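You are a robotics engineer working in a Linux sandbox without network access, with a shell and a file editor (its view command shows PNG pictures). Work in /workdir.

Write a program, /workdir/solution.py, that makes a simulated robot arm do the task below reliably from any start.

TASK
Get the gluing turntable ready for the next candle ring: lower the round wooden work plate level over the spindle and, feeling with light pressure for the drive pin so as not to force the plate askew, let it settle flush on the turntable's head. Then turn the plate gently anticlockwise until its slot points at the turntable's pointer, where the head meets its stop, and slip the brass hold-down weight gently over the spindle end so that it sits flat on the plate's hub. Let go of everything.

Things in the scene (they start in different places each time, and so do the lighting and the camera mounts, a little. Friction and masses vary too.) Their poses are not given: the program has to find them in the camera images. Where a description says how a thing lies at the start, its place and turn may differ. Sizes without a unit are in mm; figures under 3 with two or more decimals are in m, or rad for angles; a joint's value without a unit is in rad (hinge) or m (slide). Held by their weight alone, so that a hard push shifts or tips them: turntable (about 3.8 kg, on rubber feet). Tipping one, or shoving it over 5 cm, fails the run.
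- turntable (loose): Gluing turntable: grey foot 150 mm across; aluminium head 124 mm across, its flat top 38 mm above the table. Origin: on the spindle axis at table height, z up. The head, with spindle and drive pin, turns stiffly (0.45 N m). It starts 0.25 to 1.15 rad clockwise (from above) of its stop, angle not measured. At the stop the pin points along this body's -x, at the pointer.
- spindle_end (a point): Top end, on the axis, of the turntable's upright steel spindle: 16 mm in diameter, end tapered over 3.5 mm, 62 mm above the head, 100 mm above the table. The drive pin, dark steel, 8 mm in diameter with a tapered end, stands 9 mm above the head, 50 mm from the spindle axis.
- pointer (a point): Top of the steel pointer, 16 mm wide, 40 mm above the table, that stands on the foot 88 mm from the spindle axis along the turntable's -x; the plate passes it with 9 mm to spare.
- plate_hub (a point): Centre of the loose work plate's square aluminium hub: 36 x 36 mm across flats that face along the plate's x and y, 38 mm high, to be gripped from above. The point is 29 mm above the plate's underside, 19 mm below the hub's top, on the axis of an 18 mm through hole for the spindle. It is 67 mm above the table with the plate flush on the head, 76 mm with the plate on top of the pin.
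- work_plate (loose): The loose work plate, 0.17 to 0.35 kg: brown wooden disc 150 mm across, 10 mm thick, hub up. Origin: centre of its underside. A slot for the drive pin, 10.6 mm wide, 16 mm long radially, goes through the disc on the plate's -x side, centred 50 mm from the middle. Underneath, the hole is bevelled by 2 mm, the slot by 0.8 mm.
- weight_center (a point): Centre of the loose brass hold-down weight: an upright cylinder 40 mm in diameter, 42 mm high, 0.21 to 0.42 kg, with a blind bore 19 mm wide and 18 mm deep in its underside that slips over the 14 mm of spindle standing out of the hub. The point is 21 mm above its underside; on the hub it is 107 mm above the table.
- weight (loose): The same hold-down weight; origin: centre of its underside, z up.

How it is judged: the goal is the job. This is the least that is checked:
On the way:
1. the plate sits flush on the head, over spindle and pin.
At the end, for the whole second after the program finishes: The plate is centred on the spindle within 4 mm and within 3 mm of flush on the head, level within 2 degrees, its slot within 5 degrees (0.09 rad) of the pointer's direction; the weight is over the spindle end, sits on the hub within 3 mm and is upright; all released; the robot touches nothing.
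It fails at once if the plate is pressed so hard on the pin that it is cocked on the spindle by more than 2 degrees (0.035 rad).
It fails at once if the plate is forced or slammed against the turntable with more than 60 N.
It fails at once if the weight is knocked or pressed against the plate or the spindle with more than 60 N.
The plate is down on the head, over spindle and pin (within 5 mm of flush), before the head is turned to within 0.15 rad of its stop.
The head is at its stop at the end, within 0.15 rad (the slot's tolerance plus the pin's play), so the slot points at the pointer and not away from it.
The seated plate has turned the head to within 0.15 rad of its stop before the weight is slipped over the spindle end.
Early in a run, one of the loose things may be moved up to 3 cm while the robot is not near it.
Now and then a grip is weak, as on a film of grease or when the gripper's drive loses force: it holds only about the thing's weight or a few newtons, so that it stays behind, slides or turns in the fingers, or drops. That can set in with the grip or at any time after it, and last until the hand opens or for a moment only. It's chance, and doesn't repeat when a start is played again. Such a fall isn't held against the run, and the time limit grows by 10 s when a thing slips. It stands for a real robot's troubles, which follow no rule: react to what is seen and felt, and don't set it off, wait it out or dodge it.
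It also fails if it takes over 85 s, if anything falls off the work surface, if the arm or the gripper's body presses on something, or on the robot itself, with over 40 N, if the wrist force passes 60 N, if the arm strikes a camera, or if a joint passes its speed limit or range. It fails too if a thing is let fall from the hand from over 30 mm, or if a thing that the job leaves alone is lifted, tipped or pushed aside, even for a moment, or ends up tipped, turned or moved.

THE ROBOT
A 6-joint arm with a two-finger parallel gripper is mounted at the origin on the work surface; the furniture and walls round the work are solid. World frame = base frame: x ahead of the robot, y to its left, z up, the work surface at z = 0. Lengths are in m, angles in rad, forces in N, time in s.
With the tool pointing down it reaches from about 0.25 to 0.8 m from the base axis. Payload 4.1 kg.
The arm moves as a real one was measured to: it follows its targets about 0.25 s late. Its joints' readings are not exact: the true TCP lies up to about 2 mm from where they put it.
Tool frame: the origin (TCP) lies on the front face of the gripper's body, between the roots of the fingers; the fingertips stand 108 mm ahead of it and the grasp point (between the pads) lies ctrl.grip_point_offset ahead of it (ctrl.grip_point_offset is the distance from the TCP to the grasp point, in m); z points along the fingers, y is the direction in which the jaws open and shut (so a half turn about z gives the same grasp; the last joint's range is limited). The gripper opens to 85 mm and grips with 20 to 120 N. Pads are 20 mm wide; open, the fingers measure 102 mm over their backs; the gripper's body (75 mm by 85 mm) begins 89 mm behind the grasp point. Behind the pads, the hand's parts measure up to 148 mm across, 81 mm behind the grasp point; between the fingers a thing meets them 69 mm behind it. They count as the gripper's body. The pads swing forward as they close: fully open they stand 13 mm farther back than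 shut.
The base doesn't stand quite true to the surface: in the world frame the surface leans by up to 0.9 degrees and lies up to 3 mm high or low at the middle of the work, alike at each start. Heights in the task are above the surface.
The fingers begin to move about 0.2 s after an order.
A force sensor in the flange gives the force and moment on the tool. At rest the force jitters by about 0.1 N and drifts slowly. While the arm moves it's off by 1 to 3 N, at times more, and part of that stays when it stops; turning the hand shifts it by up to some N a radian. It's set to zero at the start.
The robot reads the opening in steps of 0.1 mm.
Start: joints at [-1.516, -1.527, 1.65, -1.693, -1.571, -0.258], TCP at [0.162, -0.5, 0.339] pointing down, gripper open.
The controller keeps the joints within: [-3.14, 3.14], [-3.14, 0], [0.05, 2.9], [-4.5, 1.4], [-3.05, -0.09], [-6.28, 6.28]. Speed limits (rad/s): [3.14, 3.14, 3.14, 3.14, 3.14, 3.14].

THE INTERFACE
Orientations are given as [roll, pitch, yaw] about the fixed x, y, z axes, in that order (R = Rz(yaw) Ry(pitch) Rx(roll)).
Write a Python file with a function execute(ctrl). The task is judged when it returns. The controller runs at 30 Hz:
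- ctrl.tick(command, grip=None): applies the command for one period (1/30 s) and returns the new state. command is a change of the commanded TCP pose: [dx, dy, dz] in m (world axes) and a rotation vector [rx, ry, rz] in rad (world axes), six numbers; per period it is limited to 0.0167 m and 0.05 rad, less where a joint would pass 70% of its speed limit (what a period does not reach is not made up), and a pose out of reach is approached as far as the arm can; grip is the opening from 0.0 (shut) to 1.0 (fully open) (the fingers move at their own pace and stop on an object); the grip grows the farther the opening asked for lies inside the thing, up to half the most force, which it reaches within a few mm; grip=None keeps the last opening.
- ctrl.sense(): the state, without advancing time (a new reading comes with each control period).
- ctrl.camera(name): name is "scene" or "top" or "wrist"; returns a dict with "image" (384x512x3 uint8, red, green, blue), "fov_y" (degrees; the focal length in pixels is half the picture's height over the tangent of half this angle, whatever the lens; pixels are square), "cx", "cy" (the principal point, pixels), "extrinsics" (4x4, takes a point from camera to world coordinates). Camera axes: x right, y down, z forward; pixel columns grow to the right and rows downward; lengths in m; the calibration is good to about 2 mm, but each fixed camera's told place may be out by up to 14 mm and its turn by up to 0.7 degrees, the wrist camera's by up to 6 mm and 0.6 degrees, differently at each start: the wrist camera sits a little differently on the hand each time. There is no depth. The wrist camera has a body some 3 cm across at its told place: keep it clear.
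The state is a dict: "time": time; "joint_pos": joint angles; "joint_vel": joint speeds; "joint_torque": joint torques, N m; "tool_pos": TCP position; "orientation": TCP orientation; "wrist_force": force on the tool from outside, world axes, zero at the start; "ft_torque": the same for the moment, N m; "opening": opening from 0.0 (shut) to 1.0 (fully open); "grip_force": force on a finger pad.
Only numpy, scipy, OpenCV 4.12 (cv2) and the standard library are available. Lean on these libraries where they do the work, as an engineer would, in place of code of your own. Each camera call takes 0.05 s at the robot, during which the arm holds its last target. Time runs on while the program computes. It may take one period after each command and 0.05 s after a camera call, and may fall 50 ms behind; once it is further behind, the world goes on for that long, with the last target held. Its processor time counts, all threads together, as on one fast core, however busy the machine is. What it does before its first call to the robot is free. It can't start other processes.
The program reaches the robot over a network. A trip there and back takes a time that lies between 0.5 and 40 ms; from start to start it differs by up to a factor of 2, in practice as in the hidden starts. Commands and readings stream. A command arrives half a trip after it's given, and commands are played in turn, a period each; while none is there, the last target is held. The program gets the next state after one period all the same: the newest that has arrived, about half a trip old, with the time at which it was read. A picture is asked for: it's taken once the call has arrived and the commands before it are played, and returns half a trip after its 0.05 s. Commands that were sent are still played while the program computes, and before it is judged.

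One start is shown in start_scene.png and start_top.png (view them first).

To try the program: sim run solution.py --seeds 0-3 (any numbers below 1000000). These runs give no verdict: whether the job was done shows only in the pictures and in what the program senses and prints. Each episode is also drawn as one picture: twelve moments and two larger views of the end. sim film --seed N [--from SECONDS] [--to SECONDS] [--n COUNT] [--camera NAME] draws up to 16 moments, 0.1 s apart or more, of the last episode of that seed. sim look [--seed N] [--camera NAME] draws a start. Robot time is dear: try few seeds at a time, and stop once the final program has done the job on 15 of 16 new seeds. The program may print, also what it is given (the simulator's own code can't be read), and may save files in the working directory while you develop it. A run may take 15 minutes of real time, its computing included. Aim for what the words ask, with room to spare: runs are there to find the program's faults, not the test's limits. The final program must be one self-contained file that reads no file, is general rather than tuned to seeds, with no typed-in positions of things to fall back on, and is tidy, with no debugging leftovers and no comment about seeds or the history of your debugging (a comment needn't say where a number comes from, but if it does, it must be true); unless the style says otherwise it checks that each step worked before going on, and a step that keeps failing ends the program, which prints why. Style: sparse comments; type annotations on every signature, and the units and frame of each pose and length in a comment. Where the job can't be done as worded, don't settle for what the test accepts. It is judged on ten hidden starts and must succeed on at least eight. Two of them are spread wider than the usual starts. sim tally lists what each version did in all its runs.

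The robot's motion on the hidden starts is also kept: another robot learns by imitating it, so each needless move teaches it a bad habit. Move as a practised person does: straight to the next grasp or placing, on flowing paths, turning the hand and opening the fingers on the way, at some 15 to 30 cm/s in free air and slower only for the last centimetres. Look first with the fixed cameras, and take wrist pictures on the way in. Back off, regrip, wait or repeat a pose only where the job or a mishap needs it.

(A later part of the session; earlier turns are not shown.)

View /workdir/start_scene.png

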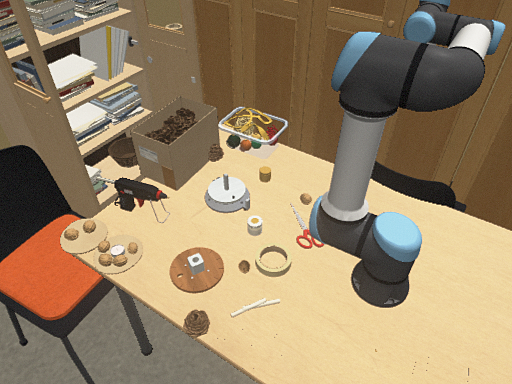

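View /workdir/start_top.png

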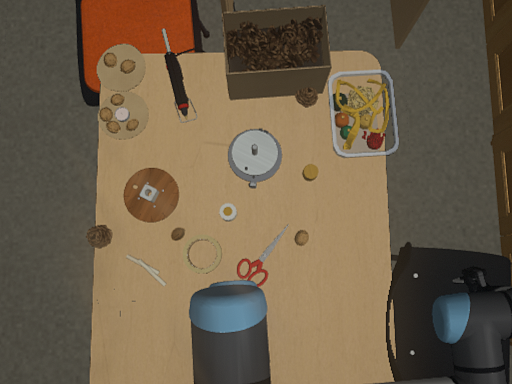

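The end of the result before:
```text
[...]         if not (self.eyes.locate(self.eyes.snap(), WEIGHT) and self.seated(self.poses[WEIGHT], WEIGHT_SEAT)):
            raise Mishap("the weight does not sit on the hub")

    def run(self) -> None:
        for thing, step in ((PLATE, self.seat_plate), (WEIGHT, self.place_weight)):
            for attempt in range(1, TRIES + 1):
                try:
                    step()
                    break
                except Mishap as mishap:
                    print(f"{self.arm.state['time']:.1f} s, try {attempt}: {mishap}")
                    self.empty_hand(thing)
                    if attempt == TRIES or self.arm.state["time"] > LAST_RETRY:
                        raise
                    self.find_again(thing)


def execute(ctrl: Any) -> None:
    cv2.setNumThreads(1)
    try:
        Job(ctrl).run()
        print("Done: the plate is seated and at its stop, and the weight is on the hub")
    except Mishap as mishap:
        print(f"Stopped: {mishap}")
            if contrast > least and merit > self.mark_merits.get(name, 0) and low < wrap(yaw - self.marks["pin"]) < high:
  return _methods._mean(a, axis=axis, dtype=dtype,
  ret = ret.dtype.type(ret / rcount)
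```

```bash
cd /workdir && cp solution.py solution_dbg.py && grep -c '#DBG' solution.py && grep -v '#DBG' solution_dbg.py > clean.py && sed -n 1,480p clean.py
```

```bash
cd /workdir && grep -v '#DBG' solution.py | sed -n '481,1000p'
```

```text
11
"""Seat the work plate on the gluing turntable, turn it to the stop and put the weight on.

Units are m, rad, N and s. A pose is [x, y, z, yaw, lean_x, lean_y]: a turn about z, then a lean
given as a rotation vector; it is in the world frame unless a comment says otherwise. The hand
frame is the tool frame turned half round its x axis: origin at the TCP, z up the wrist.
"""
import time
from dataclasses import dataclass
from typing import Any, Callable, Optional

import cv2
import numpy as np
from scipy.optimize import least_squares
from scipy.spatial.transform import Rotation

Array = np.ndarray

DT = 1 / 30  # s, control period
STROKE = 0.085  # m, full opening of the jaws
HEAD_TOP, SPINDLE_TOP, POINTER_MIDDLE = 0.038, 0.100, 0.022  # m, turntable frame z
PIN_TOP = HEAD_TOP + 0.009  # m, turntable frame z
PIN_RADIUS, POINTER_RADIUS = 0.050, 0.088  # m from the spindle axis
HUB_TOP = 0.048  # m, plate frame z
WEIGHT_SEAT = HEAD_TOP + HUB_TOP  # m, turntable frame z
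CARRY_HEIGHT = 0.132  # m, underside of a carried thing above the table
TRAVEL_HEIGHT = 0.255  # m, world z of the TCP with the hand empty
SPEED, ACCELERATION = 0.26, 0.7  # m/s and m/s^2 in free air
LEVER = 0.21  # m of path that one rad of turning counts for
TOUCH = 3.0  # N, upward force that counts as contact
PRESSED_IN = 0.0007  # m that the hand goes on before a contact is felt
GIVE_SIDEWAYS, GIVE_UP = 0.0008, 0.00025  # m/s for each N that the hand yields to
GIVE_TWIST = 0.15  # rad/s for each N m
FIRM = 25.0  # N on a pad; less is a weak grip
STOP_TORQUE = 0.8  # N m, well over the head's running torque
TRIES = 6
LAST_RETRY = 75.0  # s; no new try is begun after this
PICTURE_DELAY = 0.003  # s, first guess
TABLE_LEAN = np.array([-0.0015, 0.0087])  # rad about world x and y, measured by touch and camera
FLIP = np.diag([1.0, -1.0, -1.0])

# How far a fitted pose is expected to lie from its guess (m and rad, laid out as a pose).
STANDING = np.array([0.005, 0.005, 0.001, 0.1, 0.002, 0.002])
HELD = np.array([0.002, 0.002, 0.001, 0.03, 0.0002, 0.0002])
LOOSE = np.array([0.008, 0.008, 0.008, 0.1, 0.08, 0.08])


class Mishap(Exception):
    """A step did not work, and may be tried again."""


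# ---------------------------------------------------------------- geometry

def wrap(angle: float, period: float = 2 * np.pi) -> float:
    return (angle + period / 2) % period - period / 2


def rotation(rotvec: Array) -> Array:
    return cv2.Rodrigues(np.asarray(rotvec, float))[0]


def matrix(pose: Array) -> Array:
    frame = np.eye(4)
    frame[:3, :3] = rotation([pose[4], pose[5], 0]) @ rotation([0, 0, pose[3]])
    frame[:3, 3] = pose[:3]
    return frame


def pose_of(frame: Array, near_yaw: float = 0.0) -> Array:
    """Pose of a 4x4 frame, with the yaw within half a turn of near_yaw."""
    up = frame[:3, 2]
    lean = np.array([-up[1], up[0], 0]) / np.sinc(np.arccos(min(up[2], 1.0)) / np.pi)
    level = rotation(-lean) @ frame[:3, :3]
    yaw = near_yaw + wrap(np.arctan2(level[1, 0], level[0, 0]) - near_yaw)
    return np.r_[frame[:3, 3], yaw, lean[:2]]


def apply(frame: Array, points: Array) -> Array:
    return points @ frame[:3, :3].T + frame[:3, 3]


def raised(pose: Array, height: float) -> Array:
    """The pose moved by height (m) along its own z."""
    return np.r_[apply(matrix(pose), np.array([0, 0, height])), pose[3:]]


def apart(a: Array, b: Array) -> float:
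    """Horizontal distance (m) between two poses or points."""
    return float(np.hypot(a[0] - b[0], a[1] - b[1]))


def beyond(value: Array, band: Any) -> Array:
    """The part of a value that lies outside plus or minus band."""
    return value - np.clip(value, -band, band)


def radial(angles: Array) -> Array:
    return np.stack([np.cos(angles), np.sin(angles), np.zeros_like(angles)], -1)


# ---------------------------------------------------------------- models

# An outline has one row for each edge point: its place (m), outward normal and tangent in the
# thing's frame, the RGB mix that falls off outward, and WALL (seen only where the side wall faces
# the camera), BRINK (only where it doesn't) or ALWAYS.
WALL, ALWAYS, BRINK = 1, 0, -1
PALE, DARK, BRASS, BLACK = (0, 0.4, 0.6), (0, 0, -1), (0, 1, -1), (-1, 0, 0)


def circle(radius: float, z: float, count: int, mix: tuple, seen: int = ALWAYS) -> Array:
    out = radial(np.arange(count) * 2 * np.pi / count)
    return np.c_[out * radius + [0, 0, z], out, np.cross([0, 0, 1], out),
                 np.tile([*mix, seen], (count, 1))]


def line(start: Array, end: Array, out: Array, count: int, mix: tuple) -> Array:
    along = np.subtract(end, start) / np.linalg.norm(np.subtract(end, start))
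    return np.c_[np.linspace(start, end, count), np.tile([*out, *along, *mix, ALWAYS], (count, 1))]


@dataclass(frozen=True, eq=False)
class Thing:
    name: str
    outline: Array
    enough: int  # outline points that must agree with a picture
    radius: float = 0.0  # m, of the round face by which it is found
    face: float = 0.0  # m, z of that face in the thing's frame
    mix: tuple = PALE
    width: float = 0.0  # m, between the pads
    hold: float = 0.0  # m, z of the TCP in the thing's frame when it is gripped


def hub_outline() -> Array:
    sides = [line(out * 0.018 + side + [0, 0, HUB_TOP], out * 0.018 - side + [0, 0, HUB_TOP], out, 8, PALE)
             for out in radial(np.arange(4) * np.pi / 2) for side in [np.cross(out, [0, 0, 0.012])]]
    return np.vstack([*sides, circle(0.009, HUB_TOP, 20, DARK)])


def pad_outline() -> Array:
    """Tip and rear edges of the fully open pads (m, hand frame)."""
    return np.vstack([edge for y in (-0.0432, 0.0432) for edge in (
        line((0.008, y, -0.0938), (-0.008, y, -0.0938), (0, -np.sign(y), 0), 12, BLACK),
        line((-0.010, y, -0.088), (-0.010, y, -0.060), (0, -np.sign(y), 0), 12, BLACK))])


TURNTABLE = Thing("turntable", circle(0.0618, HEAD_TOP, 72, PALE), 22, 0.062, HEAD_TOP, PALE)
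PLATE = Thing("plate", np.vstack([circle(0.075, 0.010, 72, DARK, BRINK),
                                  circle(0.075, 0.0, 72, DARK, WALL), hub_outline()]),
              58, 0.075, 0.010, DARK, 0.036, 0.120)
WEIGHT = Thing("weight", np.vstack([circle(0.0198, 0.0418, 48, BRASS),
                                    circle(0.0198, 0.004, 48, DARK, WALL)]),
               34, 0.020, 0.042, BRASS, 0.040, 0.115)
PADS = Thing("pads", pad_outline(), 45)


# ---------------------------------------------------------------- pictures

@dataclass
class Edges:
    points: Array  # m, thing's frame
    normals: Array  # unit vectors in the picture
    offsets: Array  # px, where the edge was found along each normal


class Shot:
    """One picture with its camera's pose (4x4, camera to world)."""

    def __init__(self, reply: dict) -> None:
        self.image = cv2.GaussianBlur(reply["image"].astype(np.float32), (5, 5), 0.7)
        self.told = np.array(reply["extrinsics"], float)
        self.camera = self.told
        self.velocity = np.zeros(6)  # m/s and rad/s of the camera, world axes
        self.focal = self.image.shape[0] / 2 / np.tan(np.radians(reply["fov_y"]) / 2)
        self.centre = np.array([reply["cx"], reply["cy"]])
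        self.clear = np.ones(self.image.shape[:2], np.uint8)

    def earlier(self, delay: float) -> Array:
        """Told frame (4x4, camera to world) as it was delay (s) before."""
        frame = self.told.copy()
        frame[:3, :3] = rotation(-delay * self.velocity[3:]) @ frame[:3, :3]
        frame[:3, 3] -= delay * self.velocity[:3]
        return frame

    def project(self, points: Array, camera: Optional[Array] = None) -> Array:
        """Pixels of world points (m)."""
        camera = self.camera if camera is None else camera
        local = (points - camera[:3, 3]) @ camera[:3, :3]
        return local[..., :2] / np.maximum(local[..., 2:], 0.01) * self.focal + self.centre

    def sample(self, pixels: Array) -> tuple[Array, Array]:
        """Colours at a grid of pixels, and which of them are in plain view."""
        pixels = pixels.astype(np.float32)
        return (cv2.remap(self.image, pixels, None, cv2.INTER_LINEAR, borderMode=cv2.BORDER_REPLICATE),
                cv2.remap(self.clear, pixels, None, cv2.INTER_NEAREST) > 0)

    def hide_fingers(self) -> None:
        red = self.image[..., 0]
        black = (red < 0.25 * np.median(red[::8, ::8])).astype(np.uint8)
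        black = cv2.dilate(cv2.erode(black, np.ones((5, 5))), np.ones((15, 15)))
        self.clear[black > 0] = 0

    def hide(self, pose: Array, radius: float, height: float) -> None:
        """Mask out an upright cylinder (m) that stands on pose."""
        rim = radius * radial(np.arange(40) * np.pi / 20)
        rims = apply(matrix(pose), np.vstack([rim, rim + [0, 0, height]]))
        cv2.fillConvexPoly(self.clear, cv2.convexHull(self.project(rims).astype(np.int32)), 0)

    def plan_view(self, pose: Array, half: float, step: float) -> tuple[Array, Array, Array]:
        """Square of half-side half (m) in the xy plane of pose: world points (m), colours, in view."""
        ticks = np.arange(-half, half + step / 2, step)
        frame = matrix(pose * [1, 1, 1, 0, 1, 1])
        points = frame[:3, 3] + ticks[:, None, None] * frame[:3, 0] + ticks[:, None] * frame[:3, 1]
        return points, *self.sample(self.project(points))

    def at_height(self, points: Array, z: float) -> Array:
        """World points (m) moved along their lines of sight to the world height z (m)."""
        eye = self.camera[:3, 3]
        return eye + (points - eye) * (z - eye[2]) / (points[..., 2:] - eye[2])

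    def find_rim(self, thing: Thing, pose: Array, reach: float) -> tuple[Array, float]:
        """Pose shifted by up to reach (m) onto the thing's round face, and the share of rim seen."""
        step = 0.0015  # m
        face = raised(pose, thing.face)
        middle = face[:3]
        points, colours, clear = self.plan_view(face, thing.radius + reach + 3 * step, step)
        level = colours @ np.float32(thing.mix)
        slopes = [cv2.Sobel(level, -1, 0, 1) / 8, cv2.Sobel(level, -1, 1, 0) / 8]
        weight = clear / np.maximum(np.hypot(*slopes), 5.0)
        size = int(thing.radius / step) + 3
        grid = np.mgrid[-size:size + 1, -size:size + 1]
        distance = np.hypot(*grid) + 1e-6
        band = np.exp(-0.5 * (distance - thing.radius / step) ** 2)
        votes = -sum(cv2.filter2D(slope * weight, -1, band * axis / distance / band.sum(),
                                  borderType=cv2.BORDER_CONSTANT) for slope, axis in zip(slopes, grid))
        votes[np.linalg.norm(points - middle, axis=-1) > reach] = 0
        best = np.unravel_index(votes.argmax(), votes.shape)
        return pose + np.r_[points[best] - middle, 0, 0, 0], float(votes[best])

    def edges(self, thing: Thing, frame: Array, reach: float) -> Edges:
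        """The strongest edge within reach (px) of each outline point, for a thing at frame (4x4)."""
        eye = apply(np.linalg.inv(frame), self.camera[:3, 3])
        rows = thing.outline
        facing = ((eye - rows[:, :3]) * rows[:, 3:6]).sum(1) / np.linalg.norm(eye)
        rows = rows[rows[:, 12] * facing >= 0]
        pixels, outward, along = (self.project(apply(frame, rows[:, :3] + 1e-3 * shift))
                                  for shift in (0, rows[:, 3:6], rows[:, 6:9]))
        normals = (along - pixels)[:, ::-1] * [1, -1]
        normals *= np.sign(((outward - pixels) * normals).sum(1, keepdims=True))
        normals /= np.linalg.norm(normals, axis=1, keepdims=True) + 1e-9
        steps = np.arange(-reach - 5, reach + 5.1, 0.5)
        colours, clear = self.sample(pixels[:, None] + steps[:, None] * normals[:, None])
        level = (colours * rows[:, None, 9:12]).sum(-1)
        steps, clear, fall = steps[1:-1], clear[:, 1:-1], level[:, :-2] - level[:, 2:]
        each, peak = np.arange(len(rows)), (fall * clear * (np.abs(steps) <= reach)).argmax(1)
        # An edge smeared by motion lies at the middle of its slope.
        excess = fall - 0.5 * fall[each, peak, None]
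        stretch = np.cumsum(excess <= 0, axis=1)
        excess = np.maximum(excess, 0) * (stretch == stretch[each, peak, None])
        shift = excess @ steps / (excess.sum(1) + 1e-9)
        good = (fall[each, peak] > 4) & clear[each, peak] & (np.abs(shift) <= reach)
        return Edges(rows[good, :3], normals[good], ((pixels * normals).sum(1) + shift)[good])

    def misfit(self, edges: Edges, frame: Array, camera: Optional[Array] = None) -> Array:
        """Distance (px) of each found edge from the outline."""
        return (self.project(apply(frame, edges.points), camera) * edges.normals).sum(1) - edges.offsets

    def bearing(self, pose: Array, radius: float, z: float, half_width: float,
                level_of: Callable[[Array], Array]) -> tuple[float, float]:
        """Yaw and contrast of a small mark at radius and z (m, frame of pose) round the pose's axis."""
        angles = np.radians(np.arange(0, 360, 0.5))
        ring = radial(angles) * (radius + np.linspace(-0.002, 0.002, 5))[:, None, None] + [0, 0, z]
        colours, clear = self.sample(self.project(apply(matrix(pose * [1, 1, 1, 0, 1, 1]), ring)))
        level = level_of(np.log(colours + 4)).mean(0)
        span = int(half_width / radius / angles[1])
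        mean = np.mean([np.roll(level, k) for k in range(-span, span + 1)], 0)
        sides = np.roll(mean, 5 * span // 2), np.roll(mean, -5 * span // 2)
        in_view = np.all([np.roll(clear.all(0), k * span) for k in range(-3, 4)], 0)
        contrast = (mean - np.maximum(*sides)) * in_view
        best = int(contrast.argmax())
        near = np.arange(-2 * span, 2 * span + 1)
        floor = max(sides[0][best], sides[1][best]) + 0.3 * contrast[best]
        mass = np.clip(level[(best + near) % len(angles)] - floor, 0, 0.5 * contrast[best]) + 1e-9
        return wrap((best + near @ mass / mass.sum()) * angles[1]), float(contrast[best])

    def slot(self, plate: Array) -> tuple[float, float]:
        return self.bearing(plate, PIN_RADIUS, 0.006, 0.004, lambda log: log[..., 2])

    def pin(self, turntable: Array) -> tuple[float, float]:
        return self.bearing(turntable, PIN_RADIUS, HEAD_TOP + 0.004, 0.004, lambda log: -log[..., 1])

    def pointer(self, turntable: Array) -> tuple[float, float]:
        return self.bearing(turntable, POINTER_RADIUS, POINTER_MIDDLE, 0.009, lambda log: log[..., 2] - log[..., 0])


def disc_mean(mask: Array, inner: float, outer: float) -> Array:
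    """Mean of a mask over a ring (radii in px) round each pixel."""
    size = int(outer) + 1
    distance = np.hypot(*np.mgrid[-size:size + 1, -size:size + 1])
    ring = ((distance >= inner) & (distance <= outer)).astype(np.float32)
    return cv2.filter2D(mask.astype(np.float32), -1, ring / ring.sum(), borderType=cv2.BORDER_CONSTANT)


class Overview:
    """The top camera's view of the arm's reach, in colours relative to the table's."""

    STEP = 0.003  # m for each pixel

    def __init__(self, shot: Shot) -> None:
        self.shot = shot
        self.points, colours, self.clear = shot.plan_view(np.array([0.45, 0, 0.03, 0, 0, 0]), 0.5, self.STEP)
        log = np.log(colours + 4)
        tint = np.dstack([log[..., 0] - log[..., 1], log[..., 1] - log[..., 2], log[..., 1]])
        third = len(tint) // 3
        table = np.median(tint[third:-third:3, third:-third:3], (0, 1))
        self.red, self.yellow, self.light = np.moveaxis(tint - table, -1, 0)

    def find(self, thing: Thing) -> Array:
        """Rough pose of a thing that stands on the table."""
        mask, radii = {  # m: the thing's own ring, then the ring of table round it
            TURNTABLE: ((self.yellow < -0.17) & (self.light > -0.5), (0, 0.060, 0.090, 0.100)),
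            PLATE: (self.red > 0.09, (0.030, 0.072, 0.080, 0.090)),
            WEIGHT: ((self.yellow > 0.22) & (self.red < 0.16), (0, 0.018, 0.030, 0.040)),
        }[thing]
        radii = np.array(radii) / self.STEP
        score = disc_mean(mask & self.clear, *radii[:2]) - disc_mean(mask & self.clear, *radii[2:])
        best = np.unravel_index(cv2.GaussianBlur(score, (5, 5), 1).argmax(), score.shape)
        if score[best] < 0.6:
            raise Mishap(f"the top camera does not show the {thing.name}")
        pose = np.r_[self.shot.at_height(self.points[best], thing.face)[:2], 0, 0, 0, 0]
        return self.shot.find_rim(thing, pose, 0.022)[0]

    def clutter(self, turntable: Array, weight: Array) -> tuple[Array, Array]:
        """World points (m) of large things, taken to be tall, and of the small ones and the turntable."""
        odd = (np.abs(self.red) > 0.11) | (np.abs(self.yellow) > 0.17) | (self.light < -0.45)
        odd &= np.linalg.norm(self.points[..., :2] - weight[:2], axis=-1) > 0.036
        _, labels, stats, _ = cv2.connectedComponentsWithStats(odd.astype(np.uint8))
        large = stats[labels, cv2.CC_STAT_AREA] * self.STEP ** 2 > 0.005
        known = np.linalg.norm(self.points[..., :2] - turntable[:2], axis=-1) < 0.1
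        tall = odd & large & ~known & (self.light > -0.3)  # the floor is darker
        tall = cv2.morphologyEx(tall.astype(np.uint8), cv2.MORPH_OPEN, np.ones((3, 3))) > 0
        return self.shot.at_height(self.points[tall], 0.09), self.points[odd & (known | ~large)]


def soft(misfit: Array, scale: float) -> Array:
    """Residuals whose squares add up to a Cauchy loss of the given scale (px)."""
    return np.sign(misfit) * np.sqrt(np.log1p((misfit / scale) ** 2))


# ---------------------------------------------------------------- arm

class Arm:
    """Streams hand poses to the controller."""

    def __init__(self, ctrl: Any) -> None:
        self.ctrl = ctrl
        self.state = ctrl.sense()
        self.target = pose_of(self.hand())
        self.route = np.empty((0, 6))  # hand poses, one for each period
        self.jaws = STROKE  # m, opening asked for
        self.ticked = time.process_time()

    def hand(self, state: Optional[dict] = None) -> Array:
        """Measured hand frame (4x4, hand to world), now or in the given state."""
        state = state or self.state
        frame = np.eye(4)
        frame[:3, :3] = Rotation.from_euler("xyz", state["orientation"]).as_matrix() @ FLIP
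        frame[:3, 3] = state["tool_pos"]
        return frame

    def wrench(self) -> Array:
        """Force (N) and moment (N m) on the tool, world axes."""
        return np.r_[self.state["wrist_force"], self.state["ft_torque"]]

    def gap(self) -> float:
        """Measured opening (m)."""
        return self.state["opening"] * STROKE

    def command(self, pose: Array) -> None:
        change = pose - self.target
        change /= max(1.0, np.linalg.norm(change[:3]) / 0.016, np.linalg.norm(change[3:]) / 0.048)
        turn = matrix(self.target + change)[:3, :3] @ matrix(self.target)[:3, :3].T
        self.state = self.ctrl.tick(np.r_[change[:3], Rotation.from_matrix(turn).as_rotvec()],
                                    self.jaws / STROKE)
        self.target = self.target + change
        self.ticked = time.process_time()

    def step(self, periods: int = 1) -> None:
        """One period along the route, covering the given number of its poses."""
        due, self.route = self.route[:periods], self.route[periods:]
        if len(due) and not len(self.route) and np.abs(due[-1] - self.target).max() > 0.008:
            self.route = due[-1:]
        self.command(due[-1] if len(due) else self.target)

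    def keep_moving(self) -> None:
        """Called from long computations so that the route flows on."""
        if len(self.route) and time.process_time() - self.ticked > 0.02:
            self.step()

    def plan(self, poses: list[Array], radii: tuple = (), braking: float = 0.5, end_speed: float = 0.0) -> None:
        """Route from the target through hand poses; corner radii in m, braking in m/s^2, speed in m/s."""
        scale = np.array([1, 1, 1, LEVER, LEVER, LEVER])
        corners = np.array([self.target, *poses]) * scale
        path = [corners[:1]]
        share = np.linspace(0, 1, 20)[:, None]
        for corner, after, radius in zip(corners[1:], corners[2:], radii):
            enter, leave = (corner + leg * min(limit, radius / (np.linalg.norm(leg[:3]) + 1e-9))
                            for leg, limit in ((path[-1][-1] - corner, 1.0), (after - corner, 0.6)))
            path.append((1 - share) ** 2 * enter + 2 * share * (1 - share) * corner + share ** 2 * leave)
        path = np.vstack([*path, corners[-1:]])
        legs = np.diff(path, axis=0)
        legs = np.maximum(np.linalg.norm(legs[:, :3], axis=1), np.linalg.norm(legs[:, 3:], axis=1))
        marks = np.r_[0, np.cumsum(legs + 1e-9)]
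        done, pace = [0.0], 0.0
        while done[-1] < marks[-1]:
            allowed = np.sqrt(end_speed ** 2 + 2 * braking * (marks[-1] - done[-1])) - braking * DT / 2
            pace = min(SPEED, pace + ACCELERATION * DT, max(allowed, end_speed, 0.005))
            done.append(done[-1] + pace * DT)
        self.route = np.stack([np.interp(done[1:], marks, column) for column in path.T], 1) / scale

    def reaim(self, goal: Array) -> None:
        """Bend the rest of the route smoothly so that it ends at goal."""
        if not len(self.route):
            self.plan([goal])
            return
        change = goal - self.route[-1]
        periods = int(6 + np.linalg.norm(change[:3]) / 0.003 + abs(change[3]) / 0.02)
        padding = np.repeat(self.route[-1:], max(periods - len(self.route), 0), 0)
        self.route = np.vstack([self.route, padding])
        share = np.minimum(np.arange(1, len(self.route) + 1) / periods, 1)[:, None]
        self.route = self.route + change * share ** 2 * (3 - 2 * share)

    def halt(self) -> None:
        self.route = self.route[:0]

    def move(self, poses: list[Array], radii: tuple = ()) -> None:
        """Go through hand poses and come to rest; corner radii in m."""
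        self.plan(poses, radii)
        while len(self.route):
            self.step()
        self.settle()

    def settle(self) -> None:
        self.wait(lambda: np.linalg.norm(self.state["tool_pos"] - self.target[:3]) < 0.002, 0.6)

    def wait(self, until: Callable[[], bool], seconds: float) -> bool:
        for _ in range(int(seconds / DT)):
            if until():
                return True
            self.step()
        return until()


# ---------------------------------------------------------------- eyes

class Eyes:
    """Keeps the poses of the things, and calibrates the wrist camera and the table's lean."""

    def __init__(self, arm: Arm) -> None:
        self.arm = arm
        self.poses: dict[Thing, Array] = {}  # the plate's yaw is that of its slot
        self.rough: dict[Thing, Array] = {}  # poses as the top camera showed them
        self.marks: dict[str, float] = {}  # rad, world yaw of the pin and of the pointer
        self.mark_merits: dict[str, float] = {}
        self.mount = np.zeros(6)  # m and rotation vector: true wrist camera in the told one's frame
        self.delay = PICTURE_DELAY  # s, of a wrist picture behind its told pose
        self.lean = TABLE_LEAN  # rad, of the table about world x and y
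        self.sightings: list[tuple[Thing, Shot, Edges]] = []
        self.anchors: dict[Thing, Array] = {}  # poses at which the sighted things stood
        self.untouched = {TURNTABLE, PLATE}  # things that serve for calibration
        self.told_mount = np.linalg.inv(arm.hand()) @ arm.ctrl.camera("wrist")["extrinsics"]

    def survey(self, things: tuple) -> Overview:
        """Rough poses from the top camera."""
        shot = Shot(self.arm.ctrl.camera("top"))
        overview = Overview(shot)
        for thing in things:
            pose = self.poses[thing] = np.r_[overview.find(thing)[:4], self.lean]
            if thing is PLATE:
                pose[3] = shot.slot(pose)[0]
            if thing is TURNTABLE:
                self.marks = {"pin": shot.pin(pose)[0], "pointer": shot.pointer(pose)[0]}
```

```text
            self.rough.setdefault(thing, pose.copy())
        return overview

    def top_error(self) -> Array:
        """Shift (m, world x and y) from where the top camera shows things to where the wrist camera does."""
        return np.mean([(pose - self.rough[thing])[:2] for thing, pose in self.anchors.items()], 0)

    def snap(self) -> Shot:
        """Wrist picture. A double step before and after makes up for the time it takes."""
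        arm = self.arm
        before, moving = arm.state, len(arm.route) > 8
        if moving:
            arm.step(2)
        reply, after = arm.ctrl.camera("wrist"), arm.ctrl.sense()
        if moving:
            arm.step(2)
        shot = Shot(reply)
        first, second = (arm.hand(state) @ self.told_mount for state in (before, after))
        turn = Rotation.from_matrix(second[:3, :3] @ first[:3, :3].T).as_rotvec()
        shot.velocity = np.r_[second[:3, 3] - first[:3, 3], turn] / max(after["time"] - before["time"], DT)
        if not self.sighted(PADS) and arm.gap() > STROKE - 0.0005:
            self.sight_pads(shot)
        shot.camera = self.camera(shot, self.mount, self.delay)
        shot.hide_fingers()
        return shot

    @staticmethod
    def camera(shot: Shot, mount: Array, delay: float = 0.0) -> Array:
        """Wrist camera's frame (4x4, camera to world) for a correction of its mount and a delay (s)."""
        correction = np.eye(4)
        correction[:3, :3], correction[:3, 3] = rotation(mount[3:]), mount[:3]
        return shot.earlier(delay) @ correction

    def hand(self, shot: Shot, delay: float = 0.0) -> Array:
        """Hand frame (4x4, hand to world) of a wrist picture, delay (s) before its told pose."""
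        return shot.earlier(delay) @ np.linalg.inv(self.told_mount)

    def sighted(self, thing: Thing) -> list[tuple[Thing, Shot, Edges]]:
        return [sighting for sighting in self.sightings if sighting[0] is thing]

    def forget(self, thing: Thing, keep: int = 0) -> None:
        """Drop all but the newest sightings of a thing that has been moved."""
        older = self.sighted(thing)[::-1][keep:]
        self.sightings = [seen for seen in self.sightings if all(seen is not old for old in older)]
        if thing is TURNTABLE:
            self.mark_merits = {}

    def solve(self, residuals: Callable[[Array], Array], count: int) -> Array:
        def paced(values: Array) -> Array:
            self.arm.keep_moving()
            return residuals(values)
        return least_squares(paced, np.zeros(count), method="lm", x_scale=1.0, ftol=1e-3,
                             max_nfev=6 * count).x

    def sight_pads(self, shot: Shot) -> None:
        """Place the wrist camera by the open pads, if they show clearly."""
        hand, mount = self.hand(shot), np.zeros(6)
        spread = np.array([0.004, 0.004, 0.002, 0.003, 0.003, 0.01])  # as the mount
        for reach in (20, 6, 2):
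            shot.camera = self.camera(shot, mount)
            edges = shot.edges(PADS, hand, reach)
            mount = mount + spread * self.solve(lambda v: np.r_[
                soft(shot.misfit(edges, hand, self.camera(shot, mount + spread * v)), reach / 4),
                mount / spread + v], 6)
        if (np.abs(shot.misfit(edges, hand, self.camera(shot, mount))) < 0.6).sum() >= PADS.enough:
            self.mount = mount
            self.sightings.append((PADS, shot, edges))

    def fit(self, shot: Shot, thing: Thing, pose: Array, spread: Array, reaches: tuple) -> tuple[Array, Edges]:
        """Pose near the given one that fits the edges within reaches (px), and the edges that agree."""
        prior = pose
        for reach in reaches:
            edges = shot.edges(thing, matrix(pose), reach)
            pose = pose + spread * self.solve(lambda v: np.r_[
                soft(shot.misfit(edges, matrix(pose + spread * v)), reach / 3), (pose - prior) / spread + v], 6)
        good = np.abs(shot.misfit(edges, matrix(pose))) < 0.8
        return pose, Edges(edges.points[good], edges.normals[good], edges.offsets[good])

    def search(self, shot: Shot, thing: Thing, guesses: list[Array], reach: float,
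               spread: Array) -> Optional[tuple[Array, Edges]]:
        """Best fitting pose, with its edges, within reach (m) of any of the guessed poses."""
        rims = []
        for guess in guesses:
            rims.append(shot.find_rim(thing, guess, reach))
            self.arm.keep_moving()
        starts = []
        for pose, share in sorted(rims, key=lambda rim: -rim[1])[:5]:
            if share < 0.2:
                break
            starts.append((pose, 0))
            yaw, contrast = shot.slot(pose) if thing is PLATE else (0.0, 0.0)
            if contrast > 0.35 and abs(wrap(yaw - pose[3])) > 0.08:
                starts.append((np.r_[pose[:3], yaw, pose[4:]], 4))
        reaches = (10, 6, 3, 2) if spread is LOOSE else (5, 2)
        fits = [(*self.fit(shot, thing, pose, spread, reaches), bonus) for pose, bonus in starts]
        fits = [fit for fit in fits if len(fit[1].points) >= thing.enough]
        return max(fits, key=lambda fit: len(fit[1].points) + fit[2])[:2] if fits else None

    def locate(self, shot: Shot, thing: Thing) -> bool:
        """Update the pose of a thing that lies about where it is expected."""
        found = self.search(shot, thing, [self.poses[thing]], 0.06, STANDING)
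        if found is None:
            return False
        pose, edges = found
        if thing in self.untouched:
            if apart(pose, self.poses[thing]) > 0.005:
                self.forget(thing)
            self.sightings.append((thing, shot, edges))
            self.anchors[thing] = pose
        self.poses[thing] = pose
        if thing is TURNTABLE:
            self.read_marks(shot)
        return True

    def read_marks(self, shot: Shot) -> None:
        """Keep the yaws of pin and pointer from the view that is most nearly straight down on each."""
        pose = self.poses[TURNTABLE]
        shot.hide(raised(pose, HEAD_TOP), 0.009, SPINDLE_TOP - HEAD_TOP)
        for name, (yaw, contrast), least, radius, (low, high) in (  # low and high: rad from the known pin
                ("pin", shot.pin(pose), 0.4, PIN_RADIUS, (-0.5, 0.5)),
                ("pointer", shot.pointer(pose), 0.2, POINTER_RADIUS, (0.15, 1.3))):
            merit = 1 / (0.1 + apart(shot.camera[:3, 3], pose[:3] + radius * radial(np.array(yaw))))
            if contrast > least and merit > self.mark_merits.get(name, 0) and low < wrap(yaw - self.marks["pin"]) < high:
                self.marks[name], self.mark_merits[name] = yaw, merit

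    def calibrate(self) -> None:
        """Fit the wrist camera, the table's lean and the standing things to all sightings at once."""
        things = list(self.anchors)
        # Unknowns: mount, delay, lean, x y z yaw of the pads (hand frame), x y z yaw of each thing.
        places = np.concatenate([self.anchors[thing][:4] for thing in things])
        start = np.r_[self.mount, self.delay, self.lean, np.zeros(4), places]
        usual = np.r_[np.zeros(6), PICTURE_DELAY, TABLE_LEAN, np.zeros(4), places]
        spread = np.r_[0.004, 0.004, 0.004, 0.006, 0.006, 0.012, 0.005, 0.003, 0.003,
                       0.0003, 0.0003, 0.001, 0.01, [0.01, 0.01, 0.004, 0.1] * len(things)]

        def poses_in(values: Array) -> dict[Thing, Array]:
            return {thing: np.r_[place, values[7:9]] for thing, place in zip(things, values[13:].reshape(-1, 4))}

        def misfits(values: Array) -> list[Array]:
            frames = {thing: matrix(pose) for thing, pose in poses_in(values).items()}
            pads = matrix(np.r_[values[9:13], 0, 0])
            return [shot.misfit(edges, self.hand(shot, values[6]) @ pads if thing is PADS else frames[thing],
                                self.camera(shot, values[:6], values[6]))
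                    for thing, shot, edges in self.sightings]

        def residuals(scaled: Array) -> Array:
            values = start + spread * scaled
            levels = values[13:].reshape(-1, 4)[:, :3] @ [values[8], -values[7], 1]  # m; there is one table
            return np.r_[0.6 * soft(np.concatenate(misfits(values)), 0.6), np.diff(levels) / 0.001,
                         (values - usual) / spread]

        values = start + spread * self.solve(residuals, len(start))
        errors = [np.median(np.abs(misfit)) for misfit in misfits(values)]  # px
        suspect = self.sightings[int(np.argmax(errors))][0]
        if max(errors) > 0.7 and len(self.sighted(suspect)) > 1:
            self.forget(suspect, keep=1)
            self.calibrate()
            return
        self.mount, self.delay, self.lean, self.anchors = values[:6], values[6], values[7:9], poses_in(values)
        self.poses.update({thing: self.anchors[thing].copy() for thing in things if thing in self.untouched})


# ---------------------------------------------------------------- job

class Job:
    def __init__(self, ctrl: Any) -> None:
        self.arm = Arm(ctrl)
        self.eyes = Eyes(self.arm)
        self.poses = self.eyes.poses
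        self.parked = self.arm.target.copy()  # hand pose that leaves the top camera a free view
        self.homes: dict[Thing, Array] = {}  # poses in which the things first stood
        self.grasp = np.eye(4)  # 4x4, held thing to hand frame
        self.grasp_known = True
        self.jaws_seen = np.zeros(2)  # gap (m) and pad force (N) when the grasp was last measured
        self.tare = np.zeros(6)  # wrench with the hand clear of all but what it carries
        self.aloft = False  # the held thing has nothing under it
        overview = self.eyes.survey((TURNTABLE, PLATE, WEIGHT))
        self.tall, self.low = overview.clutter(self.poses[TURNTABLE], self.poses[WEIGHT])

    # ---- poses

    def held(self, commanded: bool = False) -> Array:
        """Pose of the held thing, by the measured or the commanded hand."""
        return pose_of((matrix(self.arm.target) if commanded else self.arm.hand()) @ self.grasp)

    def hand_for(self, pose: Array, near_yaw: float) -> Array:
        """Hand pose that brings the held thing to pose."""
        return pose_of(matrix(pose) @ np.linalg.inv(self.grasp), near_yaw)

    def seat(self, height: float, yaw: float) -> Array:
        """Pose on the spindle's axis at height (m, turntable frame z)."""
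        pose = raised(self.poses[TURNTABLE], height)
        pose[3] = yaw
        return pose

    def height(self, pose: Array) -> float:
        """Height (m) of a pose above the table."""
        turntable = matrix(self.poses[TURNTABLE])
        return float((pose[:3] - turntable[:3, 3]) @ turntable[:3, 2])

    def on_spindle(self, pose: Array) -> bool:
        height = self.height(pose)
        return apart(pose, self.seat(height, 0)) < 0.004 and height < SPINDLE_TOP - 0.005

    def seated(self, pose: Array, height: float) -> bool:
        """Whether a pose is level, on the spindle and at height (m, turntable frame z)."""
        return (self.on_spindle(pose) and abs(self.height(pose) - height) < 0.003
                and np.linalg.norm(pose[4:] - self.eyes.lean) < 0.035)

    def grasp_pose(self, thing: Thing, yaw: float) -> Array:
        """Hand pose for gripping a thing, with the hand's yaw near the given one."""
        pose = raised(self.poses[thing], thing.hold)
        pose[3] = yaw + wrap(pose[3] - yaw, np.pi / 2) if thing is PLATE else yaw
        return pose

    def plate_yaw(self) -> float:
        """Hand yaw on the hub that takes little turning and lets the camera see the turntable later."""
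        plate, turntable, now = self.poses[PLATE], self.poses[TURNTABLE], self.arm.target[3]
        nearest = now + wrap(plate[3] - now, np.pi / 2)
        if PLATE in self.homes and apart(plate, self.arm.target) < 0.015:
            return nearest
        turn = wrap(self.eyes.marks["pin"] - plate[3])
        heading = np.arctan2(turntable[1] - plate[1], turntable[0] - plate[0])
        return min(nearest + np.arange(-2, 3) * np.pi / 2,
                   key=lambda yaw: abs(yaw - now) + 10 * max(abs(wrap(yaw + turn - heading)) - 1.2, 0)
                   + 10 * max(abs(yaw + turn + 0.5) - 3.5, 0))

    def weight_yaw(self) -> float:
        """Hand yaw on the weight that keeps fingers and knuckles clear of its neighbours."""
        weight, now = self.poses[WEIGHT], self.arm.target[3]
        shown = weight[:2] - self.eyes.top_error()
        tall, low = (offsets[np.linalg.norm(offsets, axis=1) < 0.15]
                     for offsets in (self.tall[:, :2] - shown, self.low[:, :2] - shown))

        def clearance(offsets: Array, yaw: float, half_size: tuple) -> float:
            """Distance (m) of world offsets (m) from a rectangle (m, hand frame)."""
            outside = np.maximum(np.abs(offsets @ rotation([0, 0, yaw])[:2, :2]) - half_size, 0)
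            return np.linalg.norm(outside, axis=1).min(initial=1.0)

        def cost(yaw: float) -> float:
            return (abs(yaw - now) + 150 * max(0.045 - clearance(tall, yaw, (0.025, 0.072)), 0)
                    + 100 * max(0.025 - clearance(low, yaw, (0.012, 0.045)), 0))

        return min(now + np.linspace(-1.6, 1.6, 21), key=cost)

    # ---- picking up

    def approach(self, thing: Thing, yaw: float, vias: list[Array], radii: tuple) -> None:
        """Fly onto a thing through vias (world points, m), aiming by wrist pictures on the way."""
        arm, eyes = self.arm, self.eyes
        goal = self.grasp_pose(thing, yaw)
        points = np.array([arm.target[:3], *vias, raised(goal, 0.115)[:3]])
        way = np.cumsum(np.linalg.norm(np.diff(points, axis=0)[:, :2], axis=1)) + 1e-6
        turns = arm.target[3:] + (goal[3:] - arm.target[3:]) * (way / way[-1])[:, None]
        arm.plan([*np.c_[points[1:], turns], goal], (*radii, 0.07), braking=0.16)
        watched = [TURNTABLE, PLATE] if thing in eyes.untouched else [thing]
        seen, confirmed, last_shot = False, False, -1.0
        while len(arm.route):
            self.step_guarded()
            hand = arm.state["tool_pos"]
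            if confirmed:
                continue
            sinking = len(arm.route) < 2 or arm.route[1, 2] < arm.route[0, 2] and apart(arm.target, goal) < 0.04
            if sinking and arm.target[2] < goal[2] + (0.012 if seen else 0.05):
                arm.halt()
                raise Mishap(f"the wrist camera does not show the {thing.name} upright and at rest")
            near = [other for other in watched if apart(hand, self.poses[other]) < (0.17 if other is thing else 0.125)]
            wants_pads = not eyes.sighted(PADS) and apart(hand, self.poses[TURNTABLE]) < 0.24
            last = sinking and hand[2] < goal[2] + 0.07
            if not (near or wants_pads) or arm.state["time"] < last_shot + (0.2 if last else 0.4):
                continue
            last_shot = arm.state["time"]
            shot = eyes.snap()
            found = [other for other in near if eyes.locate(shot, other)]
            if thing not in found:
                if found and not seen:
                    self.poses[thing][:2] = eyes.rough[thing][:2] + eyes.top_error()
                    goal = self.grasp_pose(thing, yaw)
                    arm.reaim(goal)
                continue
            if thing in eyes.untouched:
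                eyes.calibrate()
            aimed, goal = goal, self.grasp_pose(thing, yaw)
            seen, confirmed = True, last and apart(goal, aimed) < 0.005
            if sinking and arm.target[2] < goal[2] + 0.065 and apart(goal, aimed) >= 0.005:
                arm.plan([raised(goal, 0.055), goal], (0.01,), braking=0.2)
            else:
                arm.reaim(goal)
            if confirmed:
                arm.jaws = thing.width + 0.014

    def step_guarded(self) -> None:
        """One period along the route with the hand empty; backs off if it meets something."""
        arm = self.arm
        arm.step()
        if arm.state["wrist_force"][2] > 12:
            arm.halt()
            clear = raised(pose_of(arm.hand(), arm.target[3]), 0.01)
            for _ in range(5):
                arm.command(clear)
            raise Mishap("the hand met something on its way down")

    def fetch(self, thing: Thing) -> None:
        """Bring the hand to a thing and grip it."""
        arm = self.arm
        yaw = self.plate_yaw() if thing is PLATE else self.weight_yaw()
        if thing in self.homes and apart(arm.target, self.poses[thing]) < 0.008 and abs(yaw - arm.target[3]) < 0.4:
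            arm.jaws = thing.width + 0.014
            arm.plan([self.grasp_pose(thing, yaw)], braking=0.2)
            while len(arm.route):
                self.step_guarded()
            arm.wait(lambda: arm.gap() < STROKE - 0.003, 0.5)
        elif not self.eyes.sighted(TURNTABLE):
            self.approach(thing, yaw, [np.r_[0.95 * self.poses[TURNTABLE][:2], TRAVEL_HEIGHT]], (0.16,))
        else:
            self.approach(thing, yaw, [np.r_[arm.target[:2], max(arm.target[2], TRAVEL_HEIGHT - 0.005)]], (0.04,))
        self.eyes.untouched.discard(thing)
        self.homes.setdefault(thing, self.poses[thing].copy())
        self.tare = arm.wrench()
        for _ in range(30):
            arm.jaws = max(arm.jaws - 0.055 * DT, thing.width - 0.010)
            arm.step()
            if arm.state["grip_force"] > FIRM:
                break
        arm.jaws = thing.width - 0.010
        if arm.state["grip_force"] < FIRM or abs(arm.gap() - thing.width + 0.001) > 0.004:
            raise Mishap(f"no firm grip on the {thing.name}")
        self.grasp, self.grasp_known = np.linalg.inv(arm.hand()) @ matrix(self.poses[thing]), True

    # ---- holding

    def lost(self, thing: Thing) -> bool:
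        return self.arm.gap() < thing.width - 0.007

    def check_held(self, thing: Thing) -> None:
        if self.lost(thing):
            self.arm.halt()
            raise Mishap(f"the {thing.name} slipped out of the hand")
        self.poses[thing] = self.held()

    def jaws_changed(self) -> bool:
        """Whether gap or pad force hint at a slip since the grasp was measured."""
        return bool((np.abs(self.jaws_seen - [self.arm.gap(), self.arm.state["grip_force"]]) > [0.00035, 3.0]).any())

    def measure_grasp(self, shot: Shot, thing: Thing) -> bool:
        """Measure how the held thing sits in the hand; returns whether it has slipped, and halts if in doubt."""
        eyes = self.eyes
        self.jaws_seen = np.array([self.arm.gap(), self.arm.state["grip_force"]])
        hand = eyes.hand(shot, eyes.delay)
        expected = pose_of(hand @ self.grasp)
        pose, edges = eyes.fit(shot, thing, expected, HELD, (4, 2))
        free = eyes.fit(shot, thing, pose, LOOSE, (3, 2))
        gain = len(free[1].points) - len(edges.points)
        if gain > (0 if np.linalg.norm((free[0] - pose)[4:]) > 0.035 else 8):
            pose, edges = free
        poor = len(edges.points) < 0.8 * thing.enough
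        if poor or np.linalg.norm((pose - expected)[:3]) > 0.002:
            self.arm.halt()
            self.check_held(thing)
            slips = [matrix(np.array([0, 0, -0.095, 0, 0, tip])) @ matrix(np.array([0, 0, 0.095 - sag, 0, 0, 0]))
                     for sag in (-0.005, 0, 0.006, 0.012, 0.018) for tip in (-0.15, 0, 0.15)]  # hand frame
            found = eyes.search(shot, thing, [pose_of(hand @ slip @ self.grasp) for slip in slips], 0.008, LOOSE)
            if found is None and poor:
                self.grasp_known = False
                raise Mishap(f"the {thing.name} has shifted badly in the hand")
            if found is not None and len(found[1].points) > len(edges.points) + 3:
                pose = found[0]
        self.grasp = np.linalg.inv(hand) @ matrix(pose)
        self.poses[thing] = pose
        return np.linalg.norm((pose - expected)[:3]) > 0.003 or np.linalg.norm((pose - expected)[4:]) > 0.03

    def lifted(self) -> Array:
        """Hand pose straight above the present one that holds the thing level at carrying height."""
        pose = self.held(commanded=True)
        pose[2] += max(CARRY_HEIGHT - self.height(pose), 0)
        pose[4:] = self.eyes.lean
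        return self.hand_for(pose, self.arm.target[3])

    def carry(self, thing: Thing) -> None:
        """Lift the held thing and bring it to just above the spindle's end."""
        arm, eyes = self.arm, self.eyes
        start = self.held()
        yaw = arm.target[3] + (wrap(eyes.marks["pin"] - start[3]) if thing is PLATE else 0.0)

        def over_spindle(height: float) -> Array:
            """Hand pose with the thing at height (m, turntable frame z)."""
            return self.hand_for(self.seat(height, eyes.marks["pin"] if thing is PLATE else start[3]), yaw)

        def set_off() -> None:
            arm.plan([self.lifted(), over_spindle(CARRY_HEIGHT), over_spindle(SPINDLE_TOP + 0.005)],
                     (0.055, 0.03), end_speed=0.02)

        set_off()
        self.aloft = True
        looks = [np.inf, 0.165, 0.115] if thing is PLATE else [np.inf, 0.10]  # m from the spindle
        while len(arm.route):
            arm.step()
            self.check_held(thing)
            now, slipped = self.poses[thing], False
            gone, to_go = apart(now, start), apart(now, self.poses[TURNTABLE])
            due = bool(looks) and to_go < looks[0]
            if now[2] > start[2] + 0.015 and (due or self.jaws_changed()):
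                shot = eyes.snap()
                slipped = self.measure_grasp(shot, thing)
                if due and looks.pop(0) < np.inf:
                    self.sight_spindle(shot, thing)
                if len(arm.route) or apart(arm.target, self.poses[TURNTABLE]) < 0.01:
                    arm.reaim(over_spindle(SPINDLE_TOP + 0.005))
                else:
                    set_off()
            if gone < to_go and (arm.state["grip_force"] < FIRM or slipped and gone < 0.04):
                raise Mishap(f"the grip on the {thing.name} is weak")

    def sight_spindle(self, shot: Shot, thing: Thing) -> None:
        """Check the spindle's place in a picture taken past the held thing."""
        eyes = self.eyes
        shot.hide(self.poses[thing], thing.radius + 0.002, thing.face)
        if thing is PLATE and eyes.locate(shot, TURNTABLE):
            eyes.calibrate()
        if thing is WEIGHT and eyes.locate(shot, PLATE):
            offset = self.poses[PLATE][:2] - self.seat(HEAD_TOP, 0)[:2]
            if np.linalg.norm(offset) > 0.004:
                self.poses[TURNTABLE][:2] += offset

    def lower(self, thing: Thing, floor: float, slow: list[tuple[float, float, float]], cruise: float) -> None:
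        """Lower the held thing until it rests at floor (m above the table), yielding to what it feels.

        slow lists stretches as (top, bottom, speed) in m above the table and m/s; cruise is in m/s.
        A plate that lands on the pin is turned to and fro under light pressure until the slot takes it.
        """
        arm = self.arm
        free_until = self.height(self.held(commanded=True)) - 0.003
        sweeps = [arm.target[3] + angle for angle in (0.12, -0.12, 0.35, -0.35, 0.6, -0.6)]
        readings, pressing, touched = [], False, False
        stalled, next_look, periods = 0.0, 0.0, 1
        while True:
            self.check_held(thing)
            height, aimed = self.height(self.poses[thing]), self.height(self.held(commanded=True))
            if height > free_until and not touched or not readings:
                readings.append(arm.wrench())
                self.tare = np.mean(readings[-8:], 0)
            load = arm.wrench() - self.tare
            was_pressing, pressing = pressing, load[2] > (TOUCH / 2 if pressing else TOUCH)
            if height < floor - 0.004 or pressing and height < floor + (0.003 if stalled > 1.0 else 0.0012):
                break
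            target, speed = arm.target.copy(), 0.0
            if height < free_until:
                target[:2] += np.clip(GIVE_SIDEWAYS * beyond(load[:2], 0.6 if pressing else 1.5), -0.005, 0.005) * DT
                target[3] += GIVE_TWIST * beyond(load[5], 0.1) * DT
            if not pressing:
                speed = min([cruise] + [np.sqrt(pace ** 2 + 0.25 * max(aimed - top, bottom - aimed, 0))
                                        for top, bottom, pace in slow])
                rise = -speed * DT * periods
                if was_pressing:
                    target[3] = pose_of(arm.hand(), target[3])[3]
            elif not was_pressing:
                rise = max(height - aimed, 0) + 0.00005 * (load[2] - TOUCH)
                touched, slow = True, slow + [(height + 0.01, height - 0.002, 0.003)]
            else:
                on_pin = thing is PLATE and abs(height - PIN_TOP) < 0.0035
                rise = GIVE_UP * (load[2] - TOUCH - (1 if on_pin else 4)) * DT
                if on_pin and sweeps and abs(load[5]) < 0.2:
                    target[3] += np.clip(sweeps[0] - target[3], -0.15 * DT, 0.15 * DT)
                    if abs(sweeps[0] - target[3]) < 0.002:
                        sweeps.pop(0)
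                else:
                    stalled += DT
            if stalled > 5.0:
                raise Mishap(f"the {thing.name} is stuck {1000 * (height - floor):.0f} mm above its place")
            arm.command(raised(target, rise))
            periods = 1
            due = speed > 0.015 and arm.state["time"] > next_look and aimed > floor + 0.006
            if due or pressing and not was_pressing or self.jaws_changed():
                next_look, periods = arm.state["time"] + 0.6, 2
                if self.measure_grasp(self.eyes.snap(), thing):
                    self.line_up(thing, floor)
        arm.command(raised(arm.target, max(height - aimed, 0)))
        self.aloft = False

    def line_up(self, thing: Thing, floor: float) -> None:
        """Level a held thing on the spindle's axis, a little above floor (m, turntable frame z) or higher."""
        pose = self.held()
        if apart(pose, self.poses[TURNTABLE]) > 0.04:
            return
        height = max(self.height(pose), floor) + 0.001
        if not self.on_spindle(pose):
            height = max(height, SPINDLE_TOP + 0.004)
            self.arm.move([raised(self.arm.target, height - self.height(self.held(commanded=True)))])
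        yaw = self.eyes.marks["pin"] if thing is PLATE and height > PIN_TOP + 0.0005 else pose[3]
        self.arm.move([self.hand_for(self.seat(height, yaw), self.arm.target[3])])

    def check_seated(self, thing: Thing, height: float) -> None:
        """Look that the held thing sits at height (m, turntable frame z)."""
        self.measure_grasp(self.eyes.snap(), thing)
        if not self.seated(self.poses[thing], height):
            raise Mishap(f"the {thing.name} is not down in its place")

    def turn_to_stop(self) -> None:
        """Turn the seated plate anticlockwise until the head's stop is felt."""
        arm = self.arm
        pointer = self.eyes.marks["pointer"]
        allowed = np.array([14.0, 14.0, 6.0])  # N, world axes; driving the pin takes 9 N sideways
        speed = 0.0  # rad/s
        while (load := arm.wrench() - self.tare)[5] > -STOP_TORQUE:
            self.check_held(PLATE)
            if arm.state["grip_force"] < FIRM or arm.gap() > PLATE.width + 0.002:
                raise Mishap("the grip on the plate is too weak to turn it")
            if wrap(self.poses[PLATE][3] - pointer) > 0.18:
                raise Mishap("no stop is felt at the pointer")
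            self.eyes.marks["pin"] = self.poses[PLATE][3] - 0.025
            pose = self.held(commanded=True)
            speed = min(speed + 1.5 * DT, 0.6, np.sqrt(0.06 ** 2 + 2 * max(wrap(pointer + 0.025 - pose[3]), 0)))
            pose[:3] += beyond(load[:3], allowed) * [GIVE_SIDEWAYS, GIVE_SIDEWAYS, GIVE_UP] * DT
            pose[3] += speed * DT
            arm.command(self.hand_for(pose, arm.target[3]))
        pose = self.held(commanded=True)
        pose[3] = self.held()[3] - 0.055  # unloads the pin and leaves it in the middle of the slot
        arm.command(self.hand_for(pose, arm.target[3]))
        self.check_seated(PLATE, HEAD_TOP)
        if abs(wrap(self.poses[PLATE][3] - pointer - 0.06)) > 0.1:
```

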